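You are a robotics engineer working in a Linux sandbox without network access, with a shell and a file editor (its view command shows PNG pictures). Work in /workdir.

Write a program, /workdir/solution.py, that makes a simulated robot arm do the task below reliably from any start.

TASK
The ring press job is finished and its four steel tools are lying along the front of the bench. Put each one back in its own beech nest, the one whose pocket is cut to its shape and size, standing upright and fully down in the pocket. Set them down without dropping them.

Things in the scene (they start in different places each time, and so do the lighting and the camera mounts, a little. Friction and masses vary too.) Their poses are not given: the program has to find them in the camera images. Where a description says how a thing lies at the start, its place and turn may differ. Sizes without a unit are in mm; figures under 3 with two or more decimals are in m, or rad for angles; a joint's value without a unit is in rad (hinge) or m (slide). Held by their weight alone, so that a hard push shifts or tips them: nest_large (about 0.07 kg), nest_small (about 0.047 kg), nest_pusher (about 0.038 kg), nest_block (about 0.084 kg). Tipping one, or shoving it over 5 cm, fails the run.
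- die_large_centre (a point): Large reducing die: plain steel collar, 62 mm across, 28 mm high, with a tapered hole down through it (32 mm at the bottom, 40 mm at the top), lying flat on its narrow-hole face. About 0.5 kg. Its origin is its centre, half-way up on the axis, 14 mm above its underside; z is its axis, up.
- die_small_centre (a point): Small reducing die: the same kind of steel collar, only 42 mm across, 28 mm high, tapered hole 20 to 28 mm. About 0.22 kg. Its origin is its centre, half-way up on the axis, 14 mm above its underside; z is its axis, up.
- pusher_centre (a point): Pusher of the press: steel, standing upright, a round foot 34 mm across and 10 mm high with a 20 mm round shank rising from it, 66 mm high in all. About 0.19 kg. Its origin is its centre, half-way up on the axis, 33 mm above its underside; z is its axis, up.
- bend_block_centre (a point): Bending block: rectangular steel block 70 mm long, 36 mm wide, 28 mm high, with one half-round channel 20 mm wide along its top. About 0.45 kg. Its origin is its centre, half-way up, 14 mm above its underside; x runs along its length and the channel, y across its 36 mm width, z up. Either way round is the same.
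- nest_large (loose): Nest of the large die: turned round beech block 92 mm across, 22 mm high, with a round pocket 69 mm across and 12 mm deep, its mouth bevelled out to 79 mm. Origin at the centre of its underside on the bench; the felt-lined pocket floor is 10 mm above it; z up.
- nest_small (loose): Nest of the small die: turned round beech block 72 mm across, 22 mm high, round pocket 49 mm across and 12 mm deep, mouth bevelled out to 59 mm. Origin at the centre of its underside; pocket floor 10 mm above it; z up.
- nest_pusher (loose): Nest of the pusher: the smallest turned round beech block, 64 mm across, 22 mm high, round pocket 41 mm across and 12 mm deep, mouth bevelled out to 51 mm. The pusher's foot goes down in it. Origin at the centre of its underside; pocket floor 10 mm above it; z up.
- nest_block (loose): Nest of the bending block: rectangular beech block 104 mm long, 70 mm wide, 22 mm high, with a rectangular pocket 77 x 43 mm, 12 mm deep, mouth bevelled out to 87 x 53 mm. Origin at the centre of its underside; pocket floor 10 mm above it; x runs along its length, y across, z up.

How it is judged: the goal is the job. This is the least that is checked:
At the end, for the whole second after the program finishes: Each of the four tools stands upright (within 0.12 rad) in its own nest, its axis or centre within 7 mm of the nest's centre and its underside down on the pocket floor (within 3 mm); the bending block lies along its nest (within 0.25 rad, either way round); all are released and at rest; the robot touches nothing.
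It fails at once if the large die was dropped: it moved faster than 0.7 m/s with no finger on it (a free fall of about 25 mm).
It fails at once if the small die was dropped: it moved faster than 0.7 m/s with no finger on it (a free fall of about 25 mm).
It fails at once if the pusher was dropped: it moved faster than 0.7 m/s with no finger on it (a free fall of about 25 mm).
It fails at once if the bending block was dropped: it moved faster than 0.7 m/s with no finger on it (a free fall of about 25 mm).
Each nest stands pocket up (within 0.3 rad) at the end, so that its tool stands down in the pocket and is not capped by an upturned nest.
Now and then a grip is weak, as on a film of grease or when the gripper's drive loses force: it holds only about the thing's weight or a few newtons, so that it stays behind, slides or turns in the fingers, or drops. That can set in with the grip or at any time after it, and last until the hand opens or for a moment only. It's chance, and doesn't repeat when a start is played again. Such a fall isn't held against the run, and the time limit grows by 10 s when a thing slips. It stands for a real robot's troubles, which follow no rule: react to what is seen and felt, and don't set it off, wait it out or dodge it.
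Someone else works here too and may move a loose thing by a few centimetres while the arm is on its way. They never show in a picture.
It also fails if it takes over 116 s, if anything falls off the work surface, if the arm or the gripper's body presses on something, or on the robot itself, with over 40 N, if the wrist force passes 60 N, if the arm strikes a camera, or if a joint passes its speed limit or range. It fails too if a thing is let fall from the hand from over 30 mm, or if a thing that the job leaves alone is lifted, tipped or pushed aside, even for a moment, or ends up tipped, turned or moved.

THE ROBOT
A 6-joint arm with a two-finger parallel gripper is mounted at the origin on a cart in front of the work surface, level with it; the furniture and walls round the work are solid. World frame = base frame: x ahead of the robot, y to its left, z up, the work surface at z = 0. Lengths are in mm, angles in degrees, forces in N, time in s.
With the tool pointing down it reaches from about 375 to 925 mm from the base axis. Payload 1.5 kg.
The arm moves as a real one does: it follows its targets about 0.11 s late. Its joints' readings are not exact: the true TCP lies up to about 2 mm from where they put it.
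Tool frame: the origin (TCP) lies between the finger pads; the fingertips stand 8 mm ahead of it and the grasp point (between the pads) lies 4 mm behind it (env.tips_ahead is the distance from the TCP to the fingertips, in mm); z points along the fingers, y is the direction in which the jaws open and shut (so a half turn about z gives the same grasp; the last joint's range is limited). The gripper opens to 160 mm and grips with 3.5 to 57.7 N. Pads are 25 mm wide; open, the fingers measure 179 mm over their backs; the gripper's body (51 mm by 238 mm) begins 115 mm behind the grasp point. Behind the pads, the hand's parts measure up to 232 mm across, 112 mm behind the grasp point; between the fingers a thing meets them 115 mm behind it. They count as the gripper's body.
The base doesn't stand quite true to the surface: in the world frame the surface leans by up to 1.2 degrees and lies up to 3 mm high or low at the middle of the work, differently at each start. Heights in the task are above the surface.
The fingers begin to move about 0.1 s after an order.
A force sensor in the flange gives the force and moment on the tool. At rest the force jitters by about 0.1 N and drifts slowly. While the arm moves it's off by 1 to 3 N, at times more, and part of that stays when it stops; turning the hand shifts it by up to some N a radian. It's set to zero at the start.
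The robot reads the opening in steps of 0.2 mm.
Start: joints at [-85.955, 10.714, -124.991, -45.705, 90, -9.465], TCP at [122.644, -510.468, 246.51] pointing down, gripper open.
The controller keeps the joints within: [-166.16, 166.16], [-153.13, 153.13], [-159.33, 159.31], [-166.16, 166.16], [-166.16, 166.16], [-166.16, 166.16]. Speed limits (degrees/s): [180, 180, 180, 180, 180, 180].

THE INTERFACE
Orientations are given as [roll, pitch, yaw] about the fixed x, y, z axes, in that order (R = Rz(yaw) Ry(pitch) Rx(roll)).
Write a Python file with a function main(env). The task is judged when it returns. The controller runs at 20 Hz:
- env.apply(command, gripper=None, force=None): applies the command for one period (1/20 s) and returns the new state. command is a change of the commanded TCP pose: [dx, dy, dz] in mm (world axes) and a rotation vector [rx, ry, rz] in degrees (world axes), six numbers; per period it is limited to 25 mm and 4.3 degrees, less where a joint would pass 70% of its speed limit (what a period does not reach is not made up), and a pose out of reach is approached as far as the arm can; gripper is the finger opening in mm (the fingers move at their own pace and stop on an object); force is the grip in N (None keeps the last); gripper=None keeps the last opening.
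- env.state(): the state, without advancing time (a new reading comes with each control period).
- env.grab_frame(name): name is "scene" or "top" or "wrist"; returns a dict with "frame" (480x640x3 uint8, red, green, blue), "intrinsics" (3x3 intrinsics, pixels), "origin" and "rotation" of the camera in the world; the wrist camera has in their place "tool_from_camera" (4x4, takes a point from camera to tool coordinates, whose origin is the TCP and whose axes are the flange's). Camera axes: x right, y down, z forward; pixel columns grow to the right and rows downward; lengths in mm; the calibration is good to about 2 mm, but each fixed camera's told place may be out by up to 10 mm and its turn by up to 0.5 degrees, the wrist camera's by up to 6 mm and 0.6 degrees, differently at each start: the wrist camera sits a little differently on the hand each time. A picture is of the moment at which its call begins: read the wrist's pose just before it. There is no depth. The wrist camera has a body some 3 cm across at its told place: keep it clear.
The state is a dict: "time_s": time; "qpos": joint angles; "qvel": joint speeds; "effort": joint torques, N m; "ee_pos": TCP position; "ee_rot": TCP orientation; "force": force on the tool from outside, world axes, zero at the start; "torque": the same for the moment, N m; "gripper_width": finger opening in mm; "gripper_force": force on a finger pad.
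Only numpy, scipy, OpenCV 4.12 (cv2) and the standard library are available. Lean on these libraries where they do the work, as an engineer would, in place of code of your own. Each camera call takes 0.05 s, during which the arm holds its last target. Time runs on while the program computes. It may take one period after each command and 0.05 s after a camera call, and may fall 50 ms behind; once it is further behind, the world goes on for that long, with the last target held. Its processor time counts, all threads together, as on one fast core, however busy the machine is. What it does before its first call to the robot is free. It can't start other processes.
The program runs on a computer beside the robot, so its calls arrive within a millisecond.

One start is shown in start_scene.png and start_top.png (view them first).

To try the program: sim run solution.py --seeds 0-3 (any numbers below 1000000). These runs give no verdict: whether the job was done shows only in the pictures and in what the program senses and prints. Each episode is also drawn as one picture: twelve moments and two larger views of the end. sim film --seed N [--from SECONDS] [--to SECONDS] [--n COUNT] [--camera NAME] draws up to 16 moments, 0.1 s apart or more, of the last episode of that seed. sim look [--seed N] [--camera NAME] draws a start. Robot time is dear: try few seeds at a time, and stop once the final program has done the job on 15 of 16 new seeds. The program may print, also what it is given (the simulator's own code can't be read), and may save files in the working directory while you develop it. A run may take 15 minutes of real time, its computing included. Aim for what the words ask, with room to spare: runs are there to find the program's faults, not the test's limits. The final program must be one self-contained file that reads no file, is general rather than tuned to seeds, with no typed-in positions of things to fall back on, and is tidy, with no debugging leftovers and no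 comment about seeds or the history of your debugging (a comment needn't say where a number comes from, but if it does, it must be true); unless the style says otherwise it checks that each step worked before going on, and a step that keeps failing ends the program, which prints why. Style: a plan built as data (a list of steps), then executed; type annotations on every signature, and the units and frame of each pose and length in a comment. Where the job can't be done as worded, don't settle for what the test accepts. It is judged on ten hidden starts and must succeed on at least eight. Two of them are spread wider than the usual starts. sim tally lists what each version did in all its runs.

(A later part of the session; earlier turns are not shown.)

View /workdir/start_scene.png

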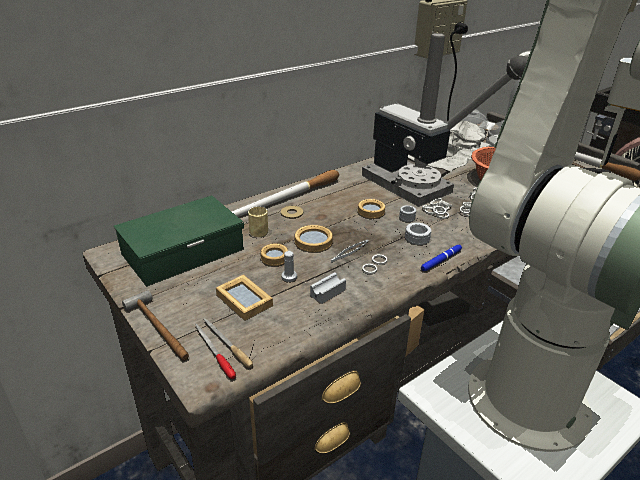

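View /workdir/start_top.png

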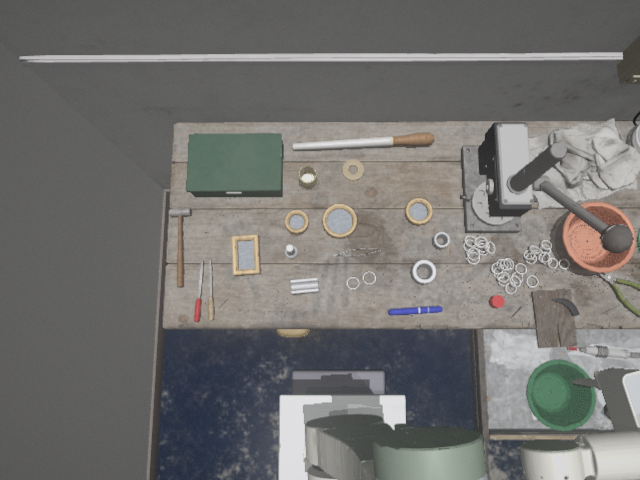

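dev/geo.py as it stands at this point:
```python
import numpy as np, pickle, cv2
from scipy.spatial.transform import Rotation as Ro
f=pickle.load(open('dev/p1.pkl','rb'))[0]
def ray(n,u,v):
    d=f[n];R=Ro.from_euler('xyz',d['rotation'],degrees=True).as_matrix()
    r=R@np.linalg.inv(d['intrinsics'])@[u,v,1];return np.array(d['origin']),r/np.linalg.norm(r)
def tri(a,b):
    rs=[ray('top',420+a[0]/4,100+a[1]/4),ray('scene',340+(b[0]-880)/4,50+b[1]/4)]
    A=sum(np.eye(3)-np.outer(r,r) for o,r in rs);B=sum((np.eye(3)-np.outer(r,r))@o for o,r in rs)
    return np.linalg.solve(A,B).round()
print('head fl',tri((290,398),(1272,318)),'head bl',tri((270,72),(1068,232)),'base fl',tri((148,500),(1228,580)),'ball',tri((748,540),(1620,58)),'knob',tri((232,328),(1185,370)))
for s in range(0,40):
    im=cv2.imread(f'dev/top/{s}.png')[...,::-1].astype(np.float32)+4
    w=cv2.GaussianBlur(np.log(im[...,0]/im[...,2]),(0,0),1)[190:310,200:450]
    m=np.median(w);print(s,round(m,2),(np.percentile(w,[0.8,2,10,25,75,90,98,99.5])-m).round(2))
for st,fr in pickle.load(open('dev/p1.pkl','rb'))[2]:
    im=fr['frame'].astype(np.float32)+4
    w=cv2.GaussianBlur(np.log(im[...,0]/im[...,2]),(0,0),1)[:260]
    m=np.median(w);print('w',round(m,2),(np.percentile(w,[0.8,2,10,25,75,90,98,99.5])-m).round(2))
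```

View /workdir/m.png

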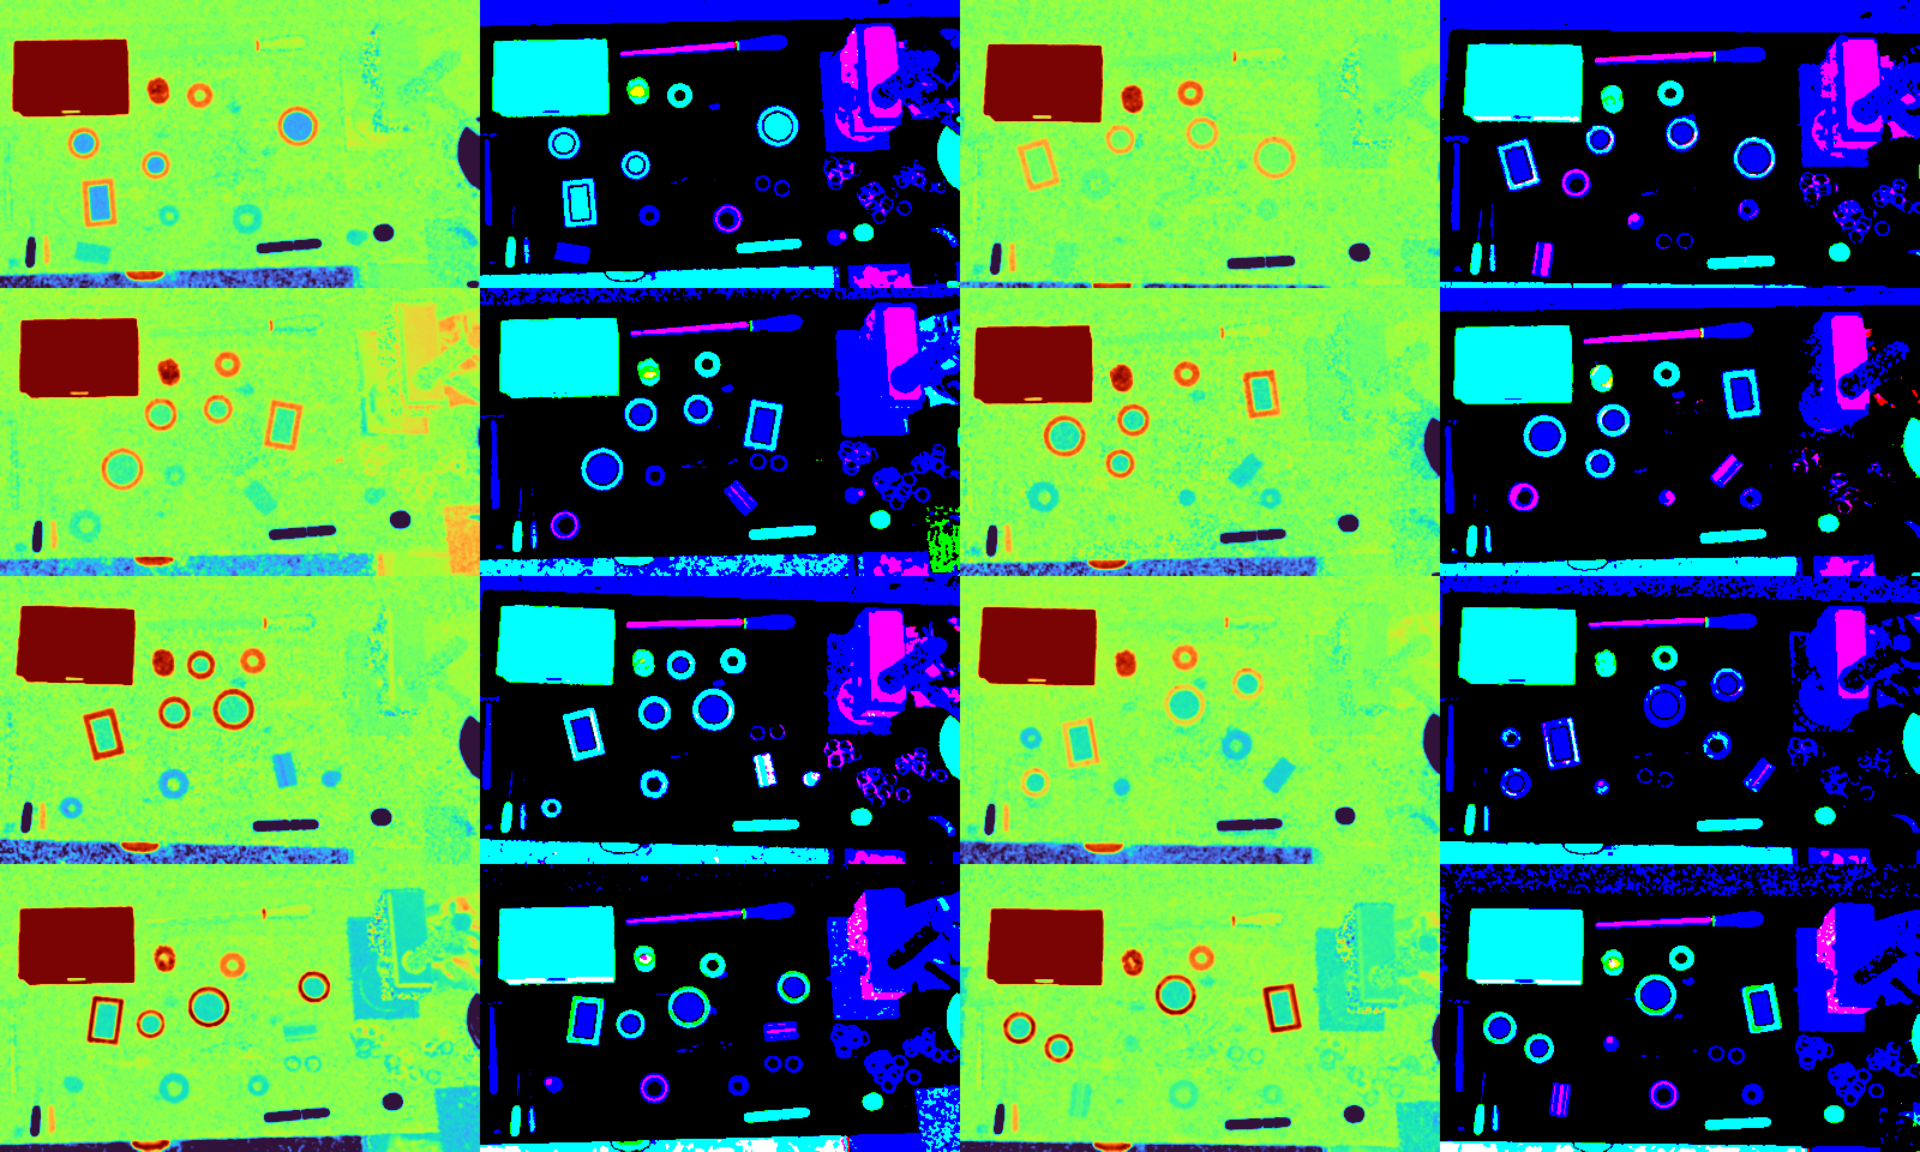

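```bash
cd /workdir; cat > solution.py <<'E'
"""Put the four press tools back into their beech nests.

The top camera finds the tools, the nests and the clutter roughly. The wrist camera, calibrated
on the finger pads and on the things themselves, then measures each thing just before it is
needed, by fitting the outline of its known shape to the picture. All fitting is done on
log(red / blue), in which steel is cool, beech is warm and shadows vanish.

Lengths are in mm, angles in degrees, forces in N and times in s. The world frame is the robot's
base frame; the hand frame is the robot's tool frame. A thing's own frame has its origin at the
centre of its underside, with z up.
"""
from __future__ import annotations

import itertools
from dataclasses import dataclass, field, replace
from functools import cached_property
from typing import Any, Callable, Optional, Sequence

import cv2
import numpy as np
from scipy import ndimage
from scipy.optimize import least_squares
from scipy.spatial.transform import Rotation

Array = np.ndarray
Pose = np.ndarray  # 4x4 rigid transform, translation in mm
State = dict[str, Any]  # one reading of the robot

PERIOD = 0.05  # s, one control period
REACH = (385.0, 900.0)  # mm from the base axis, hand pointing down
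TURN_SPEED = 70.0  # deg/s
TURN_RANGE = 125.0  # deg of hand yaw either way from the middle of the last joint's range
WRIST_OFFSET = 88.0  # mm from the plane of the arm to the TCP
TRAVEL_SPEED, CARRY_SPEED, NEAR_SPEED, TOUCH_SPEED = 280.0, 170.0, 35.0, 10.0  # mm/s
GRIP_FORCE = 40.0  # N
BUMP_FORCE = 12.0  # N, a rise that stops a move which should touch nothing
JAW_GAP = 8.0  # mm between each open pad and the tool
TIPS = 8.0  # mm along hand z from the TCP to the fingertips
GRIP_DEPTH = 12.0  # mm of a tool's top that the fingers cover
POCKET_FLOOR = 10.0  # mm above a nest's underside
CARRY_HEIGHT = 33.0  # mm from the bench to a carried tool: over any nest, die or block
TRAVEL_HEIGHT = 100.0  # mm from the bench to the tips of the empty hand
SURVEY_HEIGHT = 260.0  # mm, world z of the TCP
TALL = 250.0  # mm, height assumed for bulky things
CELL = 2.5  # mm, side of a cell of the bench map
MAP_CENTRE, MAP_HALF = (560.0, 0.0), (350.0, 560.0)  # mm, world x, y: the reach in front
TOP_CONTRAST, WRIST_CONTRAST = 0.12, 0.2  # log(red / blue) from the bench down to steel
ATTEMPTS = 5  # per tool


class Setback(Exception):
    """A step did not work."""


# ---------------------------------------------------------------------------- geometry

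def pose_of(position: Sequence[float], angles: Sequence[float] = (0, 0, 0)) -> Pose:
    """Pose from a position (mm) and roll, pitch, yaw (deg)."""
    pose = np.eye(4)
    pose[:3, :3] = Rotation.from_euler("xyz", angles, degrees=True).as_matrix()
    pose[:3, 3] = position
    return pose


def twist(change: Sequence[float]) -> Pose:
    """Pose from a shift (mm) followed by a rotation vector (deg), six numbers."""
    pose = np.eye(4)
    pose[:3, :3] = cv2.Rodrigues(np.radians(np.asarray(change[3:], float)))[0]
    pose[:3, 3] = change[:3]
    return pose


def raised(pose: Pose, height: float) -> Pose:
    """The pose moved up by height (mm, world z)."""
    return twist([0, 0, height, 0, 0, 0]) @ pose


def transform(pose: Pose, points: Array) -> Array:
    """Points (mm) taken from the pose's own frame to its parent frame."""
    return points @ pose[:3, :3].T + pose[:3, 3]


def tilt_of(pose: Pose) -> float:
    """Angle (deg) between the pose's z axis and that of its parent frame."""
    return float(np.degrees(np.arccos(np.clip(pose[2, 2], -1, 1))))


def neutral_yaw(position: Array) -> float:
    """Hand yaw (deg, world) at which the last joint is at zero, for a TCP position (mm, world)."""
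    radius = np.hypot(position[0], position[1])
    return float(np.degrees(np.arctan2(position[1], position[0]) - np.arcsin(WRIST_OFFSET / radius)))


def coordinates(hand: Pose) -> Array:
    """x, y, z (mm) and roll, pitch, yaw (deg) of a world hand pose, unwrapped for interpolation."""
    roll, pitch, yaw = Rotation.from_matrix(hand[:3, :3]).as_euler("xyz", degrees=True)
    middle = neutral_yaw(hand[:3, 3])
    return np.r_[hand[:3, 3], roll % 360, pitch, middle + (yaw - middle + 180) % 360 - 180]


def rings(diameter: float, *heights: float) -> Array:
    """Points (mm) on circles about the z axis."""
    turns = np.linspace(0, 2 * np.pi, 48, endpoint=False)
    return np.array([(diameter / 2 * np.cos(a), diameter / 2 * np.sin(a), z)
                     for z in heights for a in turns])


def lattice(xs: Sequence[float], ys: Sequence[float], zs: Sequence[float]) -> Array:
    """All points (mm) with these coordinates."""
    return np.array(list(itertools.product(xs, ys, zs)), float)


def rectangles(length: float, width: float, *heights: float) -> Array:
    """Corners (mm) of rectangles about the z axis, their length along x."""
    return lattice((-length / 2, length / 2), (-width / 2, width / 2), heights)


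# ---------------------------------------------------------------------------- the things

@dataclass(frozen=True, eq=False)
class Shape:
    """A thing as the cameras see it; all points in mm, in the thing's own frame."""
    name: str
    solids: tuple[Array, ...]  # convex parts, whose union is the thing
    window: tuple[Array, ...]  # rims through all of which one sees the bench or the felt
    tone: int  # +1 if warmer than the bench, -1 if cooler
    is_round: bool = True

    @cached_property
    def height(self) -> float:
        return float(np.vstack(self.solids)[:, 2].max())

    @cached_property
    def radius(self) -> float:
        return float(np.linalg.norm(np.vstack(self.solids)[:, :2], axis=1).max())


@dataclass(frozen=True)
class Grip:
    """One way to hold a tool from above."""
    turn: float  # deg, hand yaw in the tool's frame
    width: float  # mm between the pads
    cost: float = 0.0


@dataclass(frozen=True, eq=False)
class Job:
    """A tool, its nest and the ways to hold it."""
    tool: Shape
    nest: Shape
    grips: tuple[Grip, ...]

    @property
    def seatings(self) -> Sequence[int]:
        """Yaws (deg, nest frame) at which the tool fits its nest."""
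        return range(0, 360, 15 if self.tool.is_round else 180)


def die(name: str, across: float, hole_bottom: float, hole_top: float) -> Shape:
    """A collar, 28 mm high, from its diameters (mm)."""
    body = np.vstack([rings(across, 1, 27), rings(across - 2, 0, 28)])
    return Shape(name, (body,), (rings(hole_bottom, 0), rings(hole_top, 28)), -1)


def round_nest(name: str, across: float, pocket: float) -> Shape:
    """A turned nest, 22 mm high, from its diameters (mm)."""
    body = np.vstack([rings(across, 0, 21), rings(across - 2, 22)])
    return Shape(name, (body,), (rings(pocket, 10), rings(pocket, 17), rings(pocket + 10, 22)), 1)


def all_round(width: float) -> tuple[Grip, ...]:
    """The grips on a round tool of this diameter (mm)."""
    return tuple(Grip(turn, width) for turn in range(0, 360, 15))


PUSHER = Shape("pusher", (np.vstack([rings(34, 1, 9), rings(32, 0, 10)]),
                          np.vstack([rings(20, 10, 64.5), rings(17, 66)])), (), -1)
BLOCK = Shape("bending block", (rectangles(70, 36, 0, 18), lattice((-35, 35), (10, 18), (0, 28)),
                                lattice((-35, 35), (-18, -10), (0, 28))), (), -1, is_round=False)
BLOCK_NEST = Shape("block's nest", (rectangles(104, 70, 0, 22),),
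                   (rectangles(77, 43, 10), rectangles(77, 43, 17), rectangles(87, 53, 22)),
                   1, is_round=False)
JOBS = (  # the pusher goes first, as it is the one most in the way of the others
    Job(PUSHER, round_nest("pusher's nest", 64, 41), all_round(20)),
    Job(die("large die", 62, 32, 40), round_nest("large nest", 92, 69), all_round(62)),
    Job(die("small die", 42, 20, 28), round_nest("small nest", 72, 49), all_round(42)),
    Job(BLOCK, BLOCK_NEST, (Grip(0, 36), Grip(180, 36), Grip(90, 70, 3), Grip(270, 70, 3))),
)
NESTS = tuple(job.nest for job in JOBS)
THINGS = NESTS + tuple(job.tool for job in JOBS)


def pads(opening: float) -> Shape:
    """The dark rubber of the finger pads at this opening (mm), in the hand frame."""
    sides = [(side * opening / 2, side * (opening / 2 + 2.7)) for side in (1, -1)]
    return Shape("pads", tuple(lattice((-11.15, 11.15), ys, (-60.0, 6.0)) for ys in sides), (), -1)


def finger_points(opening: float) -> Array:
    """Points (mm, hand frame) that cover the fingertips at this opening (mm)."""
    ys = np.outer((1, -1), opening / 2 + np.array([0, 5, 10])).ravel()
    return lattice((-12.5, -4, 4, 12.5), ys, (TIPS,))


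BODY_POINTS = np.vstack([  # mm, hand frame: undersides of the gripper's body and of the camera
    lattice((-26, 0, 26), np.linspace(-119, 119, 13), (-116,)),
    lattice((65, 85, 105), (-35, -15, 5), (-172,)),
])


# ---------------------------------------------------------------------------- vision

@dataclass
class View:
    """A picture, with the bench at tone 0, steel and felt near -1 and beech above +1."""
    tone: Array
    lens: Array  # 3x3 intrinsics, pixels
    camera: Pose  # world frame
    hidden: Array  # non-zero at the pixels that tell nothing about the thing looked for

    def project(self, points: Array) -> Array:
        """Pixels of points (mm, world)."""
        rays = (points - self.camera[:3, 3]) @ self.camera[:3, :3] @ self.lens.T
        return rays[:, :2] / np.maximum(rays[:, 2:], 1.0)

    def hull(self, pose: Pose, points: Array) -> tuple[Array, Array]:
        """The corners of a convex part's outline: in its own frame (mm), and as pixels."""
        pixels = self.project(transform(pose, points))
        order = cv2.convexHull(pixels.astype(np.float32), returnPoints=False)[:, 0]
        return points[order], pixels[order]

    def cover(self, pose: Pose, parts: Sequence[Array]) -> Array:
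        """For each pixel, how many of the convex parts (mm, frame of pose) cover it."""
        count = np.zeros(self.tone.shape, np.uint8)
        for part in parts:
            corners = np.round(np.clip(self.hull(pose, part)[1], -1e4, 1e4) * 16).astype(np.int32)
            count += cv2.fillConvexPoly(np.zeros_like(count), corners, 1, shift=4)
        return count

    def window(self, shape: Shape, pose: Pose) -> Array:
        """The pixels that see through the thing's hole or down to its felt."""
        return self.cover(pose, shape.window) == max(len(shape.window), 1)

    def without(self, pixels: Array) -> View:
        """This view with more pixels hidden."""
        return replace(self, hidden=self.hidden | (pixels > 0))

    def overhead(self, centre: Sequence[float], half: Sequence[float], cell: float) -> View:
        """The picture redrawn as a plan of the level through centre (mm, world).

        Rows run along world x and columns along world y, cell (mm) apart and out to half (mm).
        """
        camera = pose_of(self.camera[:3, 3], (180, 0, 90))
        focal = (camera[2, 3] - centre[2]) / cell
        corner = (camera[:2, 3] - centre[:2] + half) / cell
        lens = np.array([[focal, 0, corner[1]], [0, focal, corner[0]], [0, 0, 1]])
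        warp = lens @ camera[:3, :3].T @ self.camera[:3, :3] @ np.linalg.inv(self.lens)
        size = (round(2 * half[1] / cell) + 1, round(2 * half[0] / cell) + 1)
        return View(cv2.warpPerspective(self.tone, warp, size), lens, camera,
                    cv2.warpPerspective(self.hidden, warp, size, borderValue=1))


@dataclass
class Edges:
    """Points of a thing's outline, paired with the edges found near them in a view."""
    points: Array  # mm, the thing's frame
    pixels: Array
    normals: Array  # unit vectors in the picture, out of the thing
    visible: int  # how many points of the outline were not hidden
    total: int

    def misfit(self, view: View, pose: Pose) -> Array:
        """Distances (pixels) from the edges to the outline of the thing at a world pose."""
        return np.sum((view.project(transform(pose, self.points)) - self.pixels) * self.normals, 1)


@dataclass
class Fit:
    """Where a thing was seen, and how well."""
    pose: Pose  # world frame
    support: float  # share of the visible outline that lies on an edge
    seen: float  # share of the outline that is visible

    @property
    def good(self) -> bool:
        return self.support > 0.72 and self.seen > 0.3


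def warmth(frame: Array) -> Array:
    """log(red / blue) of a picture."""
    colour = frame.astype(np.float32) + 4
    return np.log(colour[..., 0] / colour[..., 2])


def sides_of(corners: Array) -> tuple[Array, Array]:
    """Outward normals and lengths of the sides of a convex outline (pixels)."""
    sides = np.roll(corners, -1, axis=0) - corners
    lengths = np.linalg.norm(sides, axis=1) + 1e-9
    return np.c_[sides[:, 1], -sides[:, 0]] / lengths[:, None], lengths


def outline(view: View, shape: Shape, pose: Pose, count: int = 60) -> tuple[Array, Array]:
    """Points (mm, the thing's frame) on the outline of a thing, and their normals in the view."""
    points, normals = [], []
    for parts, sign in ((shape.solids, 1), (shape.window, -1)):
        hulls = [view.hull(pose, part) for part in parts]
        sides = [sides_of(pixels) for _, pixels in hulls]
        for index, ((corners, _), (facing, lengths)) in enumerate(zip(hulls, sides)):
            ends = np.cumsum(lengths)
            along = (np.arange(count) + 0.5) / count * ends[-1]
            side = np.searchsorted(ends, along)
            share = ((ends[side] - along) / lengths[side])[:, None]
            spots = corners[side] * share + np.roll(corners, -1, axis=0)[side] * (1 - share)
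            pixels = view.project(transform(pose, spots))
            keep = np.ones(count, bool)
            for other, ((_, polygon), (outward, _)) in enumerate(zip(hulls, sides)):
                if other != index:
                    beyond = (pixels @ outward.T - np.sum(polygon * outward, 1)).max(axis=1)
                    keep &= sign * beyond > (0.01 if other < index else -0.01)
            points.append(spots[keep])
            normals.append(sign * facing[side][keep])
    return np.vstack(points), np.vstack(normals)


def find_edges(view: View, shape: Shape, pose: Pose, reach: float) -> Edges:
    """The edges within reach (pixels) of the outline of a thing at a world pose."""
    points, normals = outline(view, shape, pose)
    start = view.project(transform(pose, points))
    steps = np.arange(-reach - 2, reach + 2.1, 0.5)
    lines = (start[:, None] + steps[None, :, None] * normals[:, None]).astype(np.float32)
    profile = cv2.remap(view.tone, lines, None, cv2.INTER_LINEAR)
    profile = profile if shape.tone > 0 else -np.minimum(profile, 0.4)
    blind = cv2.remap(view.hidden, lines, None, cv2.INTER_NEAREST, borderValue=1)
    blind = ndimage.maximum_filter1d(blind, 7, axis=1) > 0
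    drop = -6 * ndimage.gaussian_filter1d(profile, 1.6, axis=1, order=1, mode="nearest") * ~blind
    merit = np.minimum(drop, 0.8 + 0.2 * drop) * (1 - 0.4 * (steps / steps[-1]) ** 2)
    near = merit[:, 2:-2].argmax(axis=1)[:, None] + np.arange(5)
    peak = np.take_along_axis(drop, near, axis=1)
    weight = np.maximum(peak - 0.5 * peak[:, 2:3], 1e-9)
    pixels = start + np.average(steps[near], axis=1, weights=weight)[:, None] * normals
    clear = ~blind[:, len(steps) // 2]
    found = clear & (peak[:, 2] > 0.25)
    return Edges(points[found], pixels[found], normals[found], int(clear.sum()), len(points))


def refine(views: Sequence[View], shape: Shape, guess: Pose, doubt: Sequence[float],
           reaches: Sequence[float] = (9, 5, 3)) -> Fit:
    """Fit a thing's outline to the views, starting from a world pose.

    doubt is how far the guess may be out along (mm) and about (deg) the thing's own axes;
    zero holds that coordinate. reaches (pixels) are the search distances, round by round.
    """
    doubt = np.array(doubt, float)
    doubt[5] *= not shape.is_round
    spread = np.diag(doubt)[:, doubt > 0]
    change = np.zeros(spread.shape[1])

    def misfits(trial: Array) -> Array:
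        pose = guess @ twist(spread @ trial)
        return np.concatenate([e.misfit(view, pose) for e, view in zip(edges, views)] + [trial])

    for reach in reaches:
        edges = [find_edges(view, shape, guess @ twist(spread @ change), reach) for view in views]
        change = least_squares(misfits, change, loss="cauchy", f_scale=max(reach / 4, 0.7),
                               x_scale="jac", max_nfev=6, ftol=1e-3).x
    visible = sum(e.visible for e in edges)
    matched = np.sum(np.abs(misfits(change)[:-len(change)]) < 1.3)
    return Fit(guess @ twist(spread @ change), matched / max(visible, 1),
               visible / sum(e.total for e in edges))


def template(view: View, shape: Shape, pose: Pose) -> tuple[Array, Array]:
    """The tones a thing at a world pose would give, and the pixels on and just round it."""
    body = view.cover(pose, shape.solids) > 0
    tones = body * np.float32(shape.tone)
    tones[view.window(shape, pose)] = -1 if shape.tone > 0 else 0
    border = max(2, round(np.sqrt(body.sum()) / 7))
    return tones, cv2.dilate(body.astype(np.uint8), disc(border)) > 0


def likeness(view: View, shape: Shape, pose: Pose) -> float:
    """Correlation between the view and the look of a thing at a world pose; 0 if faint."""
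    tones, near = template(view, shape, pose)
    near &= view.hidden == 0
    if near.sum() < 30:
        return 0.0
    (model, shared), (_, picture) = np.cov(tones[near], view.tone[near])
    return float(shared / np.sqrt(model * picture)) if shared > 0.4 * model + 1e-6 else 0.0


def disc(radius: float) -> Array:
    """A round structuring element, radius in pixels."""
    return cv2.getStructuringElement(cv2.MORPH_ELLIPSE, (2 * round(radius) + 1,) * 2)


def candidates(view: View, shape: Shape, stances: Sequence[Pose], half: Sequence[float],
               count: int) -> list[Pose]:
    """The likeliest world poses of a thing: any of the stances, shifted by up to half (mm)."""
    centre = transform(stances[0], np.array([0, 0, shape.height / 2]))
    margin = max(shape.radius, shape.height) + 15
    plan = view.overhead(centre, np.add(half, margin), CELL)
    picture = np.minimum(plan.tone, 1.0 if shape.tone > 0 else 0.2) * (plan.hidden == 0)
    edge = int(margin / CELL)
    row, column = np.array(picture.shape) // 2
    patch = np.s_[row - edge:row + edge + 1, column - edge:column + edge + 1]
    peaks = []
    for stance in stances:
        tones, near = template(plan, shape, stance)
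        kernel = ((tones - tones[near].mean()) * near)[patch]
        match = cv2.matchTemplate(picture, kernel / np.linalg.norm(kernel), cv2.TM_CCORR)
        for _ in range(count):
            _, value, _, spot = cv2.minMaxLoc(match)
            cv2.circle(match, spot, 6, -1e3, -1)
            shift = CELL * np.array([spot[1] + edge - row, spot[0] + edge - column, 0])
            peaks.append((value, pose_of(shift) @ stance))
    peaks.sort(key=lambda peak: -peak[0])
    chosen: list[Pose] = []
    for _, pose in peaks:
        if len(chosen) < count and sum(np.linalg.norm(pose[:3, 3] - other[:3, 3]) < 20
                                       for other in chosen) < 2:
            chosen.append(pose)
    return chosen


def headings(shape: Shape, pose: Pose) -> list[Pose]:
    """The world pose turned about its own z to every heading that looks different."""
    return [pose @ twist([0, 0, 0, 0, 0, yaw]) for yaw in range(0, 1 if shape.is_round else 180, 12)]


# ---------------------------------------------------------------------------- the arm

class Arm:
    """Smooth, watched moves of the hand, in the world frame."""

    def __init__(self, env: Any) -> None:
        self.env = env
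        self.state: State = env.state()
        self.target = self.pose  # where the hand has been told to be
        self.held_width: Optional[float] = None  # mm, the opening while a tool is held

    @property
    def pose(self) -> Pose:
        return pose_of(self.state["ee_pos"], self.state["ee_rot"])

    @property
    def force(self) -> Array:
        return np.array(self.state["force"])

    @property
    def opening(self) -> float:
        return float(self.state["gripper_width"])

    def send(self, goal: Pose, trim: Sequence[float] = (0,) * 6) -> None:
        """Spend one period going to goal; trim (mm, deg) corrects a standing error."""
        self.state = self.env.apply((difference(goal, self.target) + trim).tolist())
        self.target = goal

    def jaws(self, opening: float, force: Optional[float] = None) -> None:
        """Order a finger opening (mm) without waiting for it."""
        self.state = self.env.apply([0.0] * 6, gripper=float(opening), force=force)

    def wait_for_jaws(self) -> None:
        """Wait until the fingers have stopped."""
        openings = []
        while len(openings) < 5 or (np.ptp(openings[-3:]) > 0.25 and len(openings) < 40):
            self.send(self.target)
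            openings.append(self.opening)

    def check_hold(self) -> None:
        """Give up the move if the fingers have closed past the tool they held."""
        if self.held_width is not None and self.opening < self.held_width - 3:
            self.held_width = None
            raise Setback("it slipped out of the fingers")

    def follow(self, path: Array, speed: float) -> None:
        """Move along rows of hand coordinates at up to speed (mm/s), touching nothing."""
        steps = np.diff(path, axis=0)
        times = np.r_[0, np.cumsum(np.maximum(np.linalg.norm(steps[:, :3], axis=1) / speed,
                                              np.linalg.norm(steps[:, 3:], axis=1) / TURN_SPEED) + 1e-6)]
        ramp = np.hanning(7 if speed <= NEAR_SPEED else 11)[1:-1]
        ticks = np.arange(2 - len(ramp), times[-1] / PERIOD + len(ramp)) * PERIOD
        track = np.transpose([np.convolve(np.interp(ticks, times, axis), ramp / ramp.sum(), "valid")
                              for axis in path.T])
        recent = [self.force]
        for row in track:
            self.send(pose_of(row[:3], row[3:]))
            self.check_hold()
            if np.linalg.norm(self.force - np.median(recent[-12:], axis=0)) > BUMP_FORCE:
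                self.send(raised(self.pose, 2))
                raise Setback("the hand bumped into something")
            recent.append(self.force)

    def move(self, goal: Pose, speed: float) -> None:
        """Move straight to goal at up to speed (mm/s)."""
        self.follow(np.array([coordinates(self.target), coordinates(goal)]), speed)

    def settle(self) -> None:
        """Let the hand come to rest on its target."""
        for tick in range(24):
            error = difference(self.target, self.pose)
            if tick >= 3 and np.abs(self.state["qvel"]).max() < 0.8 and \
                    np.linalg.norm(error[:3]) < 0.6 and np.linalg.norm(error[3:]) < 0.25:
                return
            self.send(self.target, 0.2 * error * (tick >= 3))
            self.check_hold()

    def feel_down(self, depth: float, push: float) -> bool:
        """Creep down by up to depth (mm); stop and say so if the upward force rises by push (N)."""
        rest = self.force[2]
        step = TOUCH_SPEED * PERIOD
        for tick in range(int(depth / step) + 3):
            self.send(raised(self.target, -step if tick * step < depth else 0))
            if self.force[2] - rest > push:
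                self.send(raised(self.target, self.pose[2, 3] - self.target[2, 3]))
                return True
        return False


def difference(goal: Pose, start: Pose) -> Array:
    """Shift (mm) and rotation vector (deg), in world axes, that take start to goal."""
    turn = Rotation.from_matrix(goal[:3, :3] @ start[:3, :3].T).as_rotvec(degrees=True)
    return np.r_[goal[:3, 3] - start[:3, 3], turn]


# ---------------------------------------------------------------------------- the bench

@dataclass
class Bench:
    """What is known of the bench and of what lies on it."""
    surface: Pose = field(default_factory=lambda: np.eye(4))  # world frame, z along its normal
    poses: dict[Shape, Pose] = field(default_factory=dict)  # world frame
    clutter: Array = field(default_factory=lambda: np.zeros(0))  # mm above the bench, per map cell

    def heights_of(self, points: Array) -> Array:
        """Heights (mm) above the bench of points (mm, world)."""
        return (points - self.surface[:3, 3]) @ self.surface[:3, 2]

    def standing(self, position: Sequence[float], yaw: float = 0.0) -> Pose:
        """World pose of a thing upright on the bench at x, y (mm, world)."""
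        pose = self.surface @ twist([0, 0, 0, 0, 0, yaw])
        pose[:3, 3] = (position[0], position[1], 0)
        return raised(pose, -self.heights_of(pose[:3, 3]))

    def flattened(self, pose: Pose) -> Pose:
        """The world pose stood upright on the bench."""
        return self.standing(pose[:2, 3], np.degrees(np.arctan2(pose[1, 0], pose[0, 0])))

    def relief(self, *left_out: Shape) -> Array:
        """Map of the height (mm above the bench) of everything but the things left out."""
        heights = self.clutter.copy()
        for shape, pose in self.poses.items():
            if shape not in left_out:
                points = transform(pose, np.vstack(shape.solids))
                corners = cv2.convexHull(cells_of(points)[:, ::-1].astype(np.int32))
                top = float(self.heights_of(points).max())
                heights = np.maximum(heights, cv2.fillConvexPoly(np.zeros_like(heights), corners, top))
        return heights


def cells_of(points: Array) -> Array:
    """Row and column in the bench map of points (mm, world)."""
    cells = np.round((points[..., :2] - MAP_CENTRE + MAP_HALF) / CELL).astype(int)
    return np.clip(cells, 0, np.round(2 * np.array(MAP_HALF) / CELL).astype(int))


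def look_up(heights: Array, points: Array) -> Array:
    """The values of a bench map under points (mm, world)."""
    cells = cells_of(points)
    return heights[cells[..., 0], cells[..., 1]]


def widened(heights: Array, margin: float) -> Array:
    """A bench map with everything on it grown by margin (mm)."""
    return cv2.dilate(heights, disc(margin / CELL))


def map_clutter(frame: Array, view: View, things: Array) -> Array:
    """Map of the height (mm) to allow for whatever the top view shows besides the things.

    A picture from above gives no heights, so each patch that is not bench-coloured is taken to
    be as high as a thing of its width can stand, and a bulky one to be too high to pass over.
    """
    def plan(image: Array) -> Array:
        return replace(view, tone=image.astype(np.float32)).overhead(
            (*MAP_CENTRE, 5), MAP_HALF, CELL).tone

    colour = np.log(cv2.GaussianBlur(frame.astype(np.float32) + 4, (0, 0), 0.8))
    warm = plan(colour[..., 0] - colour[..., 2])
    green = plan(colour[..., 1] - (colour[..., 0] + colour[..., 2]) / 2)
    warm -= np.median(middle_of(warm))
    green -= np.median(middle_of(green))
    odd = (warm < -0.06) | (warm > 0.12) | (np.abs(green) > 0.026)
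    wood = cv2.morphologyEx((~odd).astype(np.uint8), cv2.MORPH_OPEN, disc(8))
    _, labels, stats, _ = cv2.connectedComponentsWithStats(wood)
    largest = (labels == 1 + stats[1:, cv2.CC_STAT_AREA].argmax()).astype(np.uint8)
    top = cv2.fillConvexPoly(np.zeros_like(wood), cv2.convexHull(cv2.findNonZero(largest)), 1)
    odd = (odd & (cv2.dilate(top, disc(2)) > 0) & (plan(things) < 0.5)).astype(np.uint8)
    heights = 8 * cv2.morphologyEx(odd, cv2.MORPH_OPEN, np.ones((2, 2))).astype(np.float32)
    for width, height in ((12, 22), (27, 40), (37, 85)):
        heights[cv2.morphologyEx(odd, cv2.MORPH_OPEN, disc(width / 2 / CELL - 0.5)) > 0] = height
    solid = cv2.morphologyEx(odd, cv2.MORPH_CLOSE, disc(2))
    heights[cv2.morphologyEx(solid, cv2.MORPH_OPEN, disc(52 / CELL)) > 0] = TALL
    return heights


def middle_of(plan: Array) -> Array:
    """The middle part of a bench map, which is mostly bare bench."""
    rows, columns = plan.shape
    return plan[rows // 4:-rows // 4, columns // 4:-columns // 4]


class Room:
    """Rates how near the hand comes to the things in a map of heights."""

    def __init__(self, bench: Bench, heights: Array) -> None:
        self.bench = bench
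        self.layers = [(widened(heights, margin), weight)
                       for margin, weight in ((2.5, 30), (7.5, 6), (15, 1), (25, 0.3))]

    def crowding(self, hand: Pose, points: Array) -> float:
        """Cost of the hand's points (mm, hand frame) being in or near things; 0 if far off."""
        points = transform(hand, points)
        clear = np.maximum(self.bench.heights_of(points) - 3, 0)
        return sum(weight * np.sqrt(np.sum(look_up(layer, points) > clear))
                   for layer, weight in self.layers)

    def cost(self, hand: Pose, opening: float) -> float:
        """Cost of working at a world hand pose with the fingers open to opening (mm)."""
        turn = abs(coordinates(hand)[5] - neutral_yaw(hand[:3, 3]))
        if turn > TURN_RANGE:
            return np.inf
        return self.crowding(hand, np.vstack([finger_points(opening), BODY_POINTS])) + (turn / 90) ** 2


# ---------------------------------------------------------------------------- the steps

ON_BENCH = (15, 15, 1, 0, 0, 8)  # mm and deg: doubt in the pose of a thing that stands flat
IN_HAND = (2, 2, 3, 4, 4, 2)  # the same for a tool in the fingers
ANYHOW = (10, 10, 10, 15, 15, 15)  # the same for a tool that has fallen


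class Worker:
    """The steps of the plan. Each checks its own result and raises Setback if it is bad."""

    def __init__(self, env: Any) -> None:
        self.env = env
        self.arm = Arm(env)
        self.bench = Bench()
        self.mount = np.eye(4)  # wrist camera, hand frame
        self.wrist_level = 0.0  # warmth of the bench in the wrist camera
        self.grip = Grip(0, 0)
        self.in_hand = np.eye(4)  # held tool, hand frame
        self.fallen: set[Shape] = set()  # tools that may not be standing flat
        self.seated: set[Job] = set()

    # ---- looking

    def wrist_view(self, shot: State, state: State) -> View:
        """A wrist picture taken in this state, with the hand's own parts hidden."""
        hand = pose_of(state["ee_pos"], state["ee_rot"])
        tone = np.clip((warmth(shot["frame"]) - self.wrist_level) / WRIST_CONTRAST, -1.1, 1.5)
        view = View(tone, np.array(shot["intrinsics"]), hand @ self.mount, np.zeros(tone.shape, np.uint8))
        half = state["gripper_width"] / 2
        parts = [lattice((-40, 10), (-130, 130), (-118, -112))]
        for side in (1, -1):
            parts.append(np.vstack([lattice((-14, 14), (side * (half - 1), side * (half + 11)), (TIPS + 1,)),
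                                    lattice((-16, 16), (side * (half - 1), side * (half + 16)), (-118,))]))
        return view.without(view.cover(hand, parts))

    def snap(self) -> tuple[State, State]:
        """Bring the hand to rest and take a wrist picture; also gives the robot's state."""
        self.arm.settle()
        state = self.arm.state = self.env.state()
        return self.env.grab_frame("wrist"), state

    def look(self) -> View:
        return self.wrist_view(*self.snap())

    def without_felt(self, view: View) -> View:
        """The view with the nests' felt hidden, since it has the tone of steel."""
        for nest in NESTS:
            view = view.without(view.window(nest, self.bench.poses[nest]))
        return view

    def search(self, view: View, shape: Shape, near: Pose, half: Sequence[float]) -> Optional[Fit]:
        """Find a thing standing on the bench within half (mm, x and y) of a world pose."""
        fits = [refine([view], shape, self.bench.flattened(pose), ON_BENCH)
                for pose in candidates(view, shape, headings(shape, self.bench.flattened(near)), half, 3)]
        rated = [(fit.support + likeness(view, shape, fit.pose), fit) for fit in fits if fit.good]
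        rating, best = max(rated, key=lambda pair: pair[0], default=(0.0, None))
        return best if rating > 1.45 else None

    def locate(self, view: View, shape: Shape, half: float = 70.0) -> bool:
        """Update the pose of a thing that stands on the bench, up to half (mm) from where it was."""
        known = self.bench.flattened(self.bench.poses[shape])
        fit = refine([view], shape, known, ON_BENCH)
        if not fit.good or likeness(view, shape, fit.pose) < 0.7:
            fit = self.search(view, shape, known, (half, half))
        if fit is not None:
            self.bench.poses[shape] = fit.pose
        return fit is not None

    def note_neighbours(self, view: View, job: Job) -> None:
        """Follow any of the other loose things in plain view that has been moved."""
        for other in JOBS:
            if other is not job and other not in self.seated:
                for shape in (other.nest, other.tool):
                    picture = view if shape is other.nest else self.without_felt(view)
                    edges = find_edges(picture, shape, self.bench.poses[shape], 3)
                    if edges.visible > 0.6 * edges.total > 1.2 * len(edges.points):
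                        self.locate(picture, shape)

    # ---- moving

    def travel(self, goal: Pose, tool: Optional[Shape] = None) -> None:
        """Go to a world hand pose, round or over whatever is in the way, with a tool or empty."""
        arm, bench = self.arm, self.bench
        start, end = coordinates(arm.target), coordinates(goal)
        heights = bench.relief(*([tool] if tool else []))
        points = finger_points(arm.opening)  # mm, hand frame: what hangs lowest
        if tool:
            underside = transform(self.in_hand, np.vstack(tool.solids))
            underside[:, 2] = underside[:, 2].max()
            points = np.vstack([points, underside, underside * (0.5, 0.5, 1)])
        share = np.linspace(0, 1, int(np.linalg.norm(end[:2] - start[:2]) / 8) + 12)
        path = start + share[:, None] * (end - start)
        path[:, :2] = self.route(path[:, :2], heights, tool)

        room = Room(bench, heights)
        options = []
        for timing in (share, np.minimum(2 * share, 1), np.maximum(2 * share - 1, 0)):
            option = np.c_[path[:, :3], start[3:] + timing[:, None] * (end[3:] - start[3:])]
            options.append((sum(room.crowding(pose_of(row[:3], row[3:]), BODY_POINTS)
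                                for row in option[::3]), option))
        path = min(options, key=lambda pair: pair[0])[1]

        below = widened(np.minimum(heights, TRAVEL_HEIGHT), 5 if tool else 15)
        lift = np.zeros(len(path))
        for index, row in enumerate(path):
            spots = transform(pose_of(row[:3], row[3:]), points)
            lift[index] = max(0.0, np.max(look_up(below, spots) + 5 - bench.heights_of(spots)))
        path[:, 2] += ndimage.uniform_filter1d(ndimage.maximum_filter1d(lift, 11), 5)
        speed = CARRY_SPEED if tool else TRAVEL_SPEED
        if path[0, 2] > start[2] + 1:
            arm.follow(np.array([start, path[0]]), speed)
        arm.follow(path, speed)
        if np.abs(path[-1] - end).max() > 1e-3:
            arm.follow(np.array([path[-1], end]), speed / 2)

    def route(self, line: Array, heights: Array, tool: Optional[Shape]) -> Array:
        """The best of many bowed versions of a straight line (mm, world x, y).

        A carried tool keeps clear of high things and, where it can, stays over bare bench.
        """
        chord = line[-1] - line[0]
        across = np.array([-chord[1], chord[0]])
        phase = np.linspace(0, np.pi, len(line))
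        bows = np.array([a * np.sin(phase) + b * np.sin(2 * phase)
                         for a in np.linspace(-0.4, 0.4, 21) for b in np.linspace(-0.2, 0.2, 11)])
        paths = line + bows[..., None] * across
        radius = np.linalg.norm(paths, axis=2)
        toll = 1 + 50.0 * ((radius < REACH[0]) | (radius > REACH[1]))
        toll += 20 * (look_up(heights, paths) >= TALL)
        if tool:
            high = ndimage.distance_transform_edt(heights < CARRY_HEIGHT - 4) * CELL - tool.radius
            anything = ndimage.distance_transform_edt(heights == 0) * CELL - tool.radius
            toll += 20 * np.clip(1 - look_up(high, paths) / 30, 0, 2) ** 2
            toll += 2 * np.clip(1 - look_up(anything, paths) / 12, 0, 2)
        lengths = np.linalg.norm(np.gradient(paths, axis=1), axis=2)
        return paths[np.argmin(np.sum(toll * lengths, axis=1))]

    def rise(self, height: float) -> None:
        """Go straight up, if need be, until the fingertips are height (mm) above the bench."""
        short = height + TIPS - self.bench.heights_of(self.arm.target[:3, 3])
        if short > 1:
            self.arm.move(raised(self.arm.target, short), TRAVEL_SPEED / 2)

    # ---- the steps

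    def survey(self, _: Optional[Job]) -> None:
        """Find everything from the top camera, then measure it with the wrist camera."""
        shot = self.env.grab_frame("top")
        top = self.top_view(shot)
        rough = self.find_all(top)
        spots = np.array([pose[:2, 3] for pose in rough.values()])
        middle, span = (spots.max(axis=0) + spots.min(axis=0)) / 2, np.ptp(spots, axis=0)
        shots = []
        for offset, yaw in (((0.0, -0.25), -35), ((0.1, 0.0), 0), ((0.0, 0.25), 40)):
            self.swing(pose_of((*(middle + span * offset), SURVEY_HEIGHT), (180, 0, yaw)))
            shots.append(self.snap())
        self.bench.poses = dict(rough)
        self.calibrate(shots)
        self.chart(shot["frame"], top, rough)

    def top_view(self, shot: State) -> View:
        tone = warmth(shot["frame"])
        view = View(tone, np.array(shot["intrinsics"]), pose_of(shot["origin"], shot["rotation"]),
                    np.zeros(tone.shape, np.uint8))
        level = np.median(middle_of(view.overhead((*MAP_CENTRE, 0), MAP_HALF, CELL).tone))
        return replace(view, tone=np.clip((tone - level) / TOP_CONTRAST, -1.1, 1.5))

    def find_all(self, top: View) -> dict[Shape, Pose]:
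        """Rough world poses of all the things in the top view, each hidden once it is found."""
        found = {}
        for shape in sorted(THINGS, key=lambda thing: (-thing.tone, -thing.radius)):
            guesses = candidates(top, shape, headings(shape, pose_of((*MAP_CENTRE, 0))), MAP_HALF, 8)
            fits = [refine([top], shape, guess, (15, 15, 0, 0, 0, 8), (3, 2)) for guess in guesses]
            rating, found[shape] = max(((likeness(top, shape, fit.pose) * fit.seen ** 0.25, fit.pose)
                                        for fit in fits), key=lambda pair: pair[0])
            if rating < 0.5:
                raise Setback(f"the top camera does not show the {shape.name}")
            top = top.without(top.cover(found[shape], shape.solids))
        return found

    def swing(self, goal: Pose) -> None:
        """Move to a high world hand pose on an arc that keeps near the base."""
        start, end = coordinates(self.arm.target), coordinates(goal)
        share = np.linspace(0, 1, 40)
        path = start + share[:, None] * (end - start)
        radius = np.linalg.norm(path[:, :2], axis=1, keepdims=True)
        path[:, :2] *= np.maximum(radius, REACH[0] + 20) / radius
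        self.arm.follow(np.vstack([start, path[1:]]), TRAVEL_SPEED)

    def calibrate(self, shots: Sequence[tuple[State, State]]) -> None:
        """Solve for the wrist camera's mount, the bench's surface and the things' poses."""
        told = np.array(shots[0][0]["tool_from_camera"])
        frames = np.array([shot["frame"] for shot, _ in shots])
        self.wrist_level = float(np.median(warmth(frames[:, :240:4, ::4])))
        light = np.log(frames.mean(axis=3).max(axis=0).astype(np.float32) + 4)
        dark = View(np.clip((light - np.median(light) + 0.6) / 0.6, -1.2, 0.3),
                    np.array(shots[0][0]["intrinsics"]), told, np.zeros(light.shape, np.uint8))
        rubber = pads(shots[0][1]["gripper_width"])
        fit = max((refine([dark], rubber, pose_of(shift), (6, 6, 6, 0, 0, 0), (14, 8, 4, 3))
                   for shift in ((0, 0, 0), (3, 3, 0), (3, -3, 0), (-3, 3, 0), (-3, -3, 0))),
                  key=lambda trial: trial.support)
        if fit.support < 0.5:
            raise Setback("the wrist camera does not show the finger pads")
        pad_edges = find_edges(dark, rubber, fit.pose, 3)
        self.mount = np.linalg.inv(fit.pose) @ told

        views = [self.wrist_view(*shot) for shot in shots]
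        hands = [view.camera @ np.linalg.inv(self.mount) for view in views]
        sightings = self.sight(views)
        shapes = list(dict.fromkeys(shape for _, shape, _ in sightings))
        if len(shapes) < 4:
            raise Setback("the wrist camera shows too few of the things")
        first_mount, first_poses = self.mount, dict(self.bench.poses)
        doubt = np.r_[[4.0] * 3, [0.5] * 3, 4, 1, 1, [30.0] * 3 * len(shapes)]

        def adopt(change: Array) -> None:
            self.mount = first_mount @ twist(change[:6])
            self.bench.surface = twist([*MAP_CENTRE, *change[6:9], 0])
            for shape, (x, y, yaw) in zip(shapes, change[9:].reshape(-1, 3)):
                self.bench.poses[shape] = self.bench.flattened(first_poses[shape] @ twist([x, y, 0, 0, 0, yaw]))
            dark.camera = self.mount
            for view, hand in zip(views, hands):
                view.camera = hand @ self.mount

        def misfits(change: Array) -> Array:
            adopt(change)
            return np.concatenate([pad_edges.misfit(dark, np.eye(4)), change / doubt] + [
                edges.misfit(view, self.bench.poses[shape]) for view, shape, edges in sightings])

        start = least_squares(misfits, np.zeros(len(doubt)), max_nfev=3, x_scale="jac").x
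        adopt(least_squares(misfits, start, loss="soft_l1", f_scale=0.5, max_nfev=5, x_scale="jac").x)
        self.bench.poses = {shape: self.bench.flattened(pose) for shape, pose in self.bench.poses.items()}

    def sight(self, views: Sequence[View]) -> list[tuple[View, Shape, Edges]]:
        """Find the things in the survey views; keep the sightings that agree with the last one."""
        sightings = []
        for shape in THINGS:
            seen = []
            for view in views:
                picture = view if shape in NESTS else self.without_felt(view)
                edges = find_edges(picture, shape, self.bench.poses[shape], 2)
                if edges.visible > 0.35 * edges.total:
                    fit = self.search(picture, shape, self.bench.poses[shape], (65, 65))
                    if fit is not None:
                        fit = refine([picture], shape, fit.pose, (15, 15, 10, 0, 0, 8), (3,))
                        self.bench.poses[shape] = fit.pose
                        seen.append((view, fit.pose, find_edges(picture, shape, fit.pose, 3)))
            for view, pose, edges in seen:
                change = np.linalg.inv(self.bench.poses[shape]) @ pose
                if np.linalg.norm(change[:2, 3]) < 12:
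                    if change[0, 0] < 0:
                        edges.points[:, :2] *= -1
                    sightings.append((view, shape, edges))
        return sightings

    def chart(self, frame: Array, top: View, rough: dict[Shape, Pose]) -> None:
        """Line the top view up with the measured things and map the clutter from it."""
        def misfits(change: Array) -> Array:
            view = replace(top, camera=top.camera @ twist(change))
            return np.r_[(view.project(measured) - top.project(seen)).ravel(),
                         0.3 * change / (8, 8, 8, 0.4, 0.4, 0.4)]

        seen = np.array([rough[shape][:3, 3] for shape in THINGS])
        measured = np.array([self.bench.poses[shape][:3, 3] for shape in THINGS])
        change = least_squares(misfits, np.zeros(6), loss="soft_l1", f_scale=0.3).x
        things = sum(top.cover(rough[shape], shape.solids) for shape in THINGS)
        self.bench.clutter = map_clutter(frame, replace(top, camera=top.camera @ twist(change)),
                                         cv2.dilate(np.minimum(things, 1), disc(2)))

    def hand_on(self, tool: Shape, grip: Grip) -> Pose:
        """Pose of the hand in the frame of the tool it grips."""
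        return pose_of((0, 0, tool.height - GRIP_DEPTH + TIPS), (180, 0, grip.turn))

    def seating(self, job: Job, room: Room, in_hand: Pose, width: float, yaw: float) -> tuple[float, int]:
        """The cheapest yaw (deg, nest frame) to seat a tool held at in_hand, and its cost.

        width (mm) is that of the grip and yaw (deg, world) the hand's on the way there.
        """
        options = []
        for turn in job.seatings:
            hand = self.seat_pose(job, turn) @ np.linalg.inv(in_hand)
            options.append((room.cost(hand, width + 2 * JAW_GAP) + abs(coordinates(hand)[5] - yaw) / 60, turn))
        return min(options)

    def seat_pose(self, job: Job, turn: float) -> Pose:
        """World pose of the tool when it stands in its nest, at a yaw (deg, nest frame)."""
        return self.bench.poses[job.nest] @ twist([0, 0, POCKET_FLOOR, 0, 0, turn])

    def choose_grip(self, job: Job) -> Grip:
        """The grip that leaves the hand most room, at the tool and at the nest."""
        room = Room(self.bench, self.bench.relief(job.tool))
        options = []
        for grip in job.grips:
            hand = self.bench.poses[job.tool] @ self.hand_on(job.tool, grip)
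            yaw = coordinates(hand)[5]
            turning = abs(yaw - coordinates(self.arm.target)[5]) / 200
            options.append((room.cost(hand, grip.width + 2 * JAW_GAP) + grip.cost + turning, yaw, grip))
        options.sort(key=lambda option: option[0])
        return min(options[:8], key=lambda option: option[0] + self.seating(
            job, room, np.linalg.inv(self.hand_on(job.tool, option[2])), option[2].width, option[1])[0])[2]

    def approach(self, job: Job) -> None:
        """Bring the open hand over the tool, until a fresh look shows that it is still there."""
        tool, arm = job.tool, self.arm
        for _ in range(4):
            self.grip = self.choose_grip(job)
            expected = self.bench.poses[tool]
            grasp = expected @ self.hand_on(tool, self.grip)
            if np.linalg.norm(grasp[:2, 3] - arm.target[:2, 3]) > 60:
                self.rise(TRAVEL_HEIGHT - 30)
            arm.jaws(self.grip.width + 2 * JAW_GAP, GRIP_FORCE)
            self.travel(grasp @ twist([0, 0, -GRIP_DEPTH - 28, 0, 0, 0]))
            arm.wait_for_jaws() if abs(arm.opening - self.grip.width - 2 * JAW_GAP) > 1 else None
            view = self.look()
            self.note_neighbours(view, job)
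            if not self.locate(self.without_felt(view), tool):
                raise Setback("it is not where it was last seen")
            change = difference(self.bench.poses[tool], expected)
            if np.linalg.norm(change[:3]) < 6 and np.linalg.norm(change[3:]) < 5:
                return
        raise Setback("it does not keep still")

    def pick(self, job: Job) -> None:
        """Grip the tool, lift it and measure how it sits in the fingers."""
        tool, arm = job.tool, self.arm
        grasp = self.bench.poses[tool] @ self.hand_on(tool, self.grip)
        arm.move(grasp @ twist([0, 0, -GRIP_DEPTH - 4, 0, 0, 0]), 100)
        arm.move(grasp, NEAR_SPEED)
        arm.settle()
        arm.jaws(0, GRIP_FORCE)
        arm.wait_for_jaws()
        if abs(arm.opening - self.grip.width) > 2.5:
            raise Setback(f"the fingers closed to {arm.opening:.0f} mm, not {self.grip.width:.0f} mm")
        arm.held_width = arm.opening
        self.in_hand = np.linalg.inv(self.hand_on(tool, self.grip))
        arm.move(raised(grasp, CARRY_HEIGHT), 70)
        if not self.check_grip(job, self.look()):
            raise Setback("it does not sit in the fingers as it should")

    def check_grip(self, job: Job, view: View) -> bool:
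        """Measure the tool's pose in the hand; false if it is not about where it was."""
        hand = self.arm.pose
        fit = refine([self.without_felt(view)], job.tool, hand @ self.in_hand, IN_HAND)
        if fit.good:
            self.in_hand = np.linalg.inv(hand) @ fit.pose
        return fit.good

    def carry(self, job: Job) -> None:
        """Take the tool over its nest, until a fresh look shows it right above the pocket."""
        for _ in range(5):
            room = Room(self.bench, self.bench.relief(job.tool))
            _, turn = self.seating(job, room, self.in_hand, self.grip.width, coordinates(self.arm.target)[5])
            above = raised(self.seat_pose(job, turn), CARRY_HEIGHT - POCKET_FLOOR)
            self.travel(above @ np.linalg.inv(self.in_hand), job.tool)
            view = self.look()
            held = self.arm.pose @ self.in_hand
            clear = view.without(cv2.dilate(view.cover(held, job.tool.solids), disc(3)))
            if not self.locate(clear, job.nest):
                raise Setback(f"the {job.nest.name} is not where it was last seen")
            self.check_grip(job, view)
            self.turn = turn
            change = difference(self.seat_pose(job, turn), self.arm.pose @ self.in_hand)
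            if np.linalg.norm(change[:2]) < 5 and np.linalg.norm(change[3:]) < 4:
                return
        raise Setback(f"it cannot be lined up with the {job.nest.name}")

    def seat(self, job: Job) -> None:
        """Lower the tool until the pocket floor takes it, and let go."""
        arm = self.arm
        down = self.seat_pose(job, self.turn) @ np.linalg.inv(self.in_hand)
        arm.move(raised(down, 17), NEAR_SPEED)
        arm.settle()
        arm.move(raised(down, 3), NEAR_SPEED)
        arm.settle()
        arm.feel_down(6, 6)
        arm.held_width = None
        arm.jaws(self.grip.width + 2 * JAW_GAP)
        arm.wait_for_jaws()
        self.bench.poses[job.tool] = self.seat_pose(job, self.turn)
        arm.move(raised(arm.target, GRIP_DEPTH + 35), 100)

    def inspect(self, job: Job) -> None:
        """See that the tool stands in the pocket."""
        view = self.look()
        tool = self.bench.poses[job.tool]
        if not self.locate(view.without(cv2.dilate(view.cover(tool, job.tool.solids), disc(3))), job.nest):
            raise Setback(f"the {job.nest.name} is not to be seen")
        fit = refine([self.without_felt(view)], job.tool, tool, (5, 5, 1, 0, 0, 4))
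        offset = np.linalg.inv(self.bench.poses[job.nest]) @ fit.pose
        if not fit.good or np.abs(offset[:2, 3]).max() > 4.5:
            raise Setback("it is not down in its pocket")
        self.bench.poses[job.tool] = fit.pose
        self.seated.add(job)

    def withdraw(self, _: Optional[Job]) -> None:
        """Leave the hand at rest, well above everything."""
        self.rise(TRAVEL_HEIGHT + 30)
        self.arm.settle()


# ---------------------------------------------------------------------------- the plan

@dataclass(frozen=True)
class Step:
    action: Callable[[Worker, Any], None]
    job: Optional[Job] = None


PLAN = [
    Step(Worker.survey),
    *(Step(action, job) for job in JOBS
      for action in (Worker.approach, Worker.pick, Worker.carry, Worker.seat, Worker.inspect)),
    Step(Worker.withdraw),
]


def main(env: Any) -> None:
    cv2.setNumThreads(1)
    worker = Worker(env)
    for step in PLAN:
        try:
            step.action(worker, step.job)
        except Setback as setback:
            print(f"Stopped at '{step.action.__name__}': {setback}.")
            return
E
cat > dev/t3.py <<'E'
import sys,pickle,time;sys.path.insert(0,'.')
import solution as S
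from solution import *
cv2.setNumThreads(1)
np.set_printoptions(precision=2,suppress=True,linewidth=200)
f=pickle.load(open('dev/p1.pkl','rb'))[0]['top']
W=Worker.__new__(Worker);out=[];maps=[]
for s in range(40):
    shot=dict(f,frame=cv2.imread(f'dev/top/{s}.png')[...,::-1].copy())
    t=time.process_time();W.bench=Bench()
    top=W.top_view(shot);r=W.find_all(top)
    W.bench.poses=dict(r);t1=time.process_time();W.chart(shot['frame'],top,r)
    print(s,round(t1-t,2),round(time.process_time()-t1,2),np.array([likeness(top,sh,r[sh]) for sh in THINGS]))
    im=shot['frame'][...,::-1].copy()
    for i,sh in enumerate(THINGS):
        u=top.project(r[sh][None,:3,3])[0].astype(int);cv2.putText(im,'PLSBplsb'[i],(int(u[0])+8,int(u[1])-8),0,0.5,(0,0,255),2)
    out.append(im[140:340,190:510])
    maps.append(cv2.applyColorMap(np.clip(W.bench.relief()[::-1,::-1]**0.5*16,0,255).astype(np.uint8),cv2.COLORMAP_TURBO))
cv2.imwrite('m.png',np.vstack([np.hstack(out[i:i+5]) for i in range(0,40,5)]))
cv2.imwrite('m2.png',np.vstack([np.hstack(maps[i:i+4]) for i in range(8,28,4)]))
E
OMP_NUM_THREADS=1 python3 dev/t3.py
```

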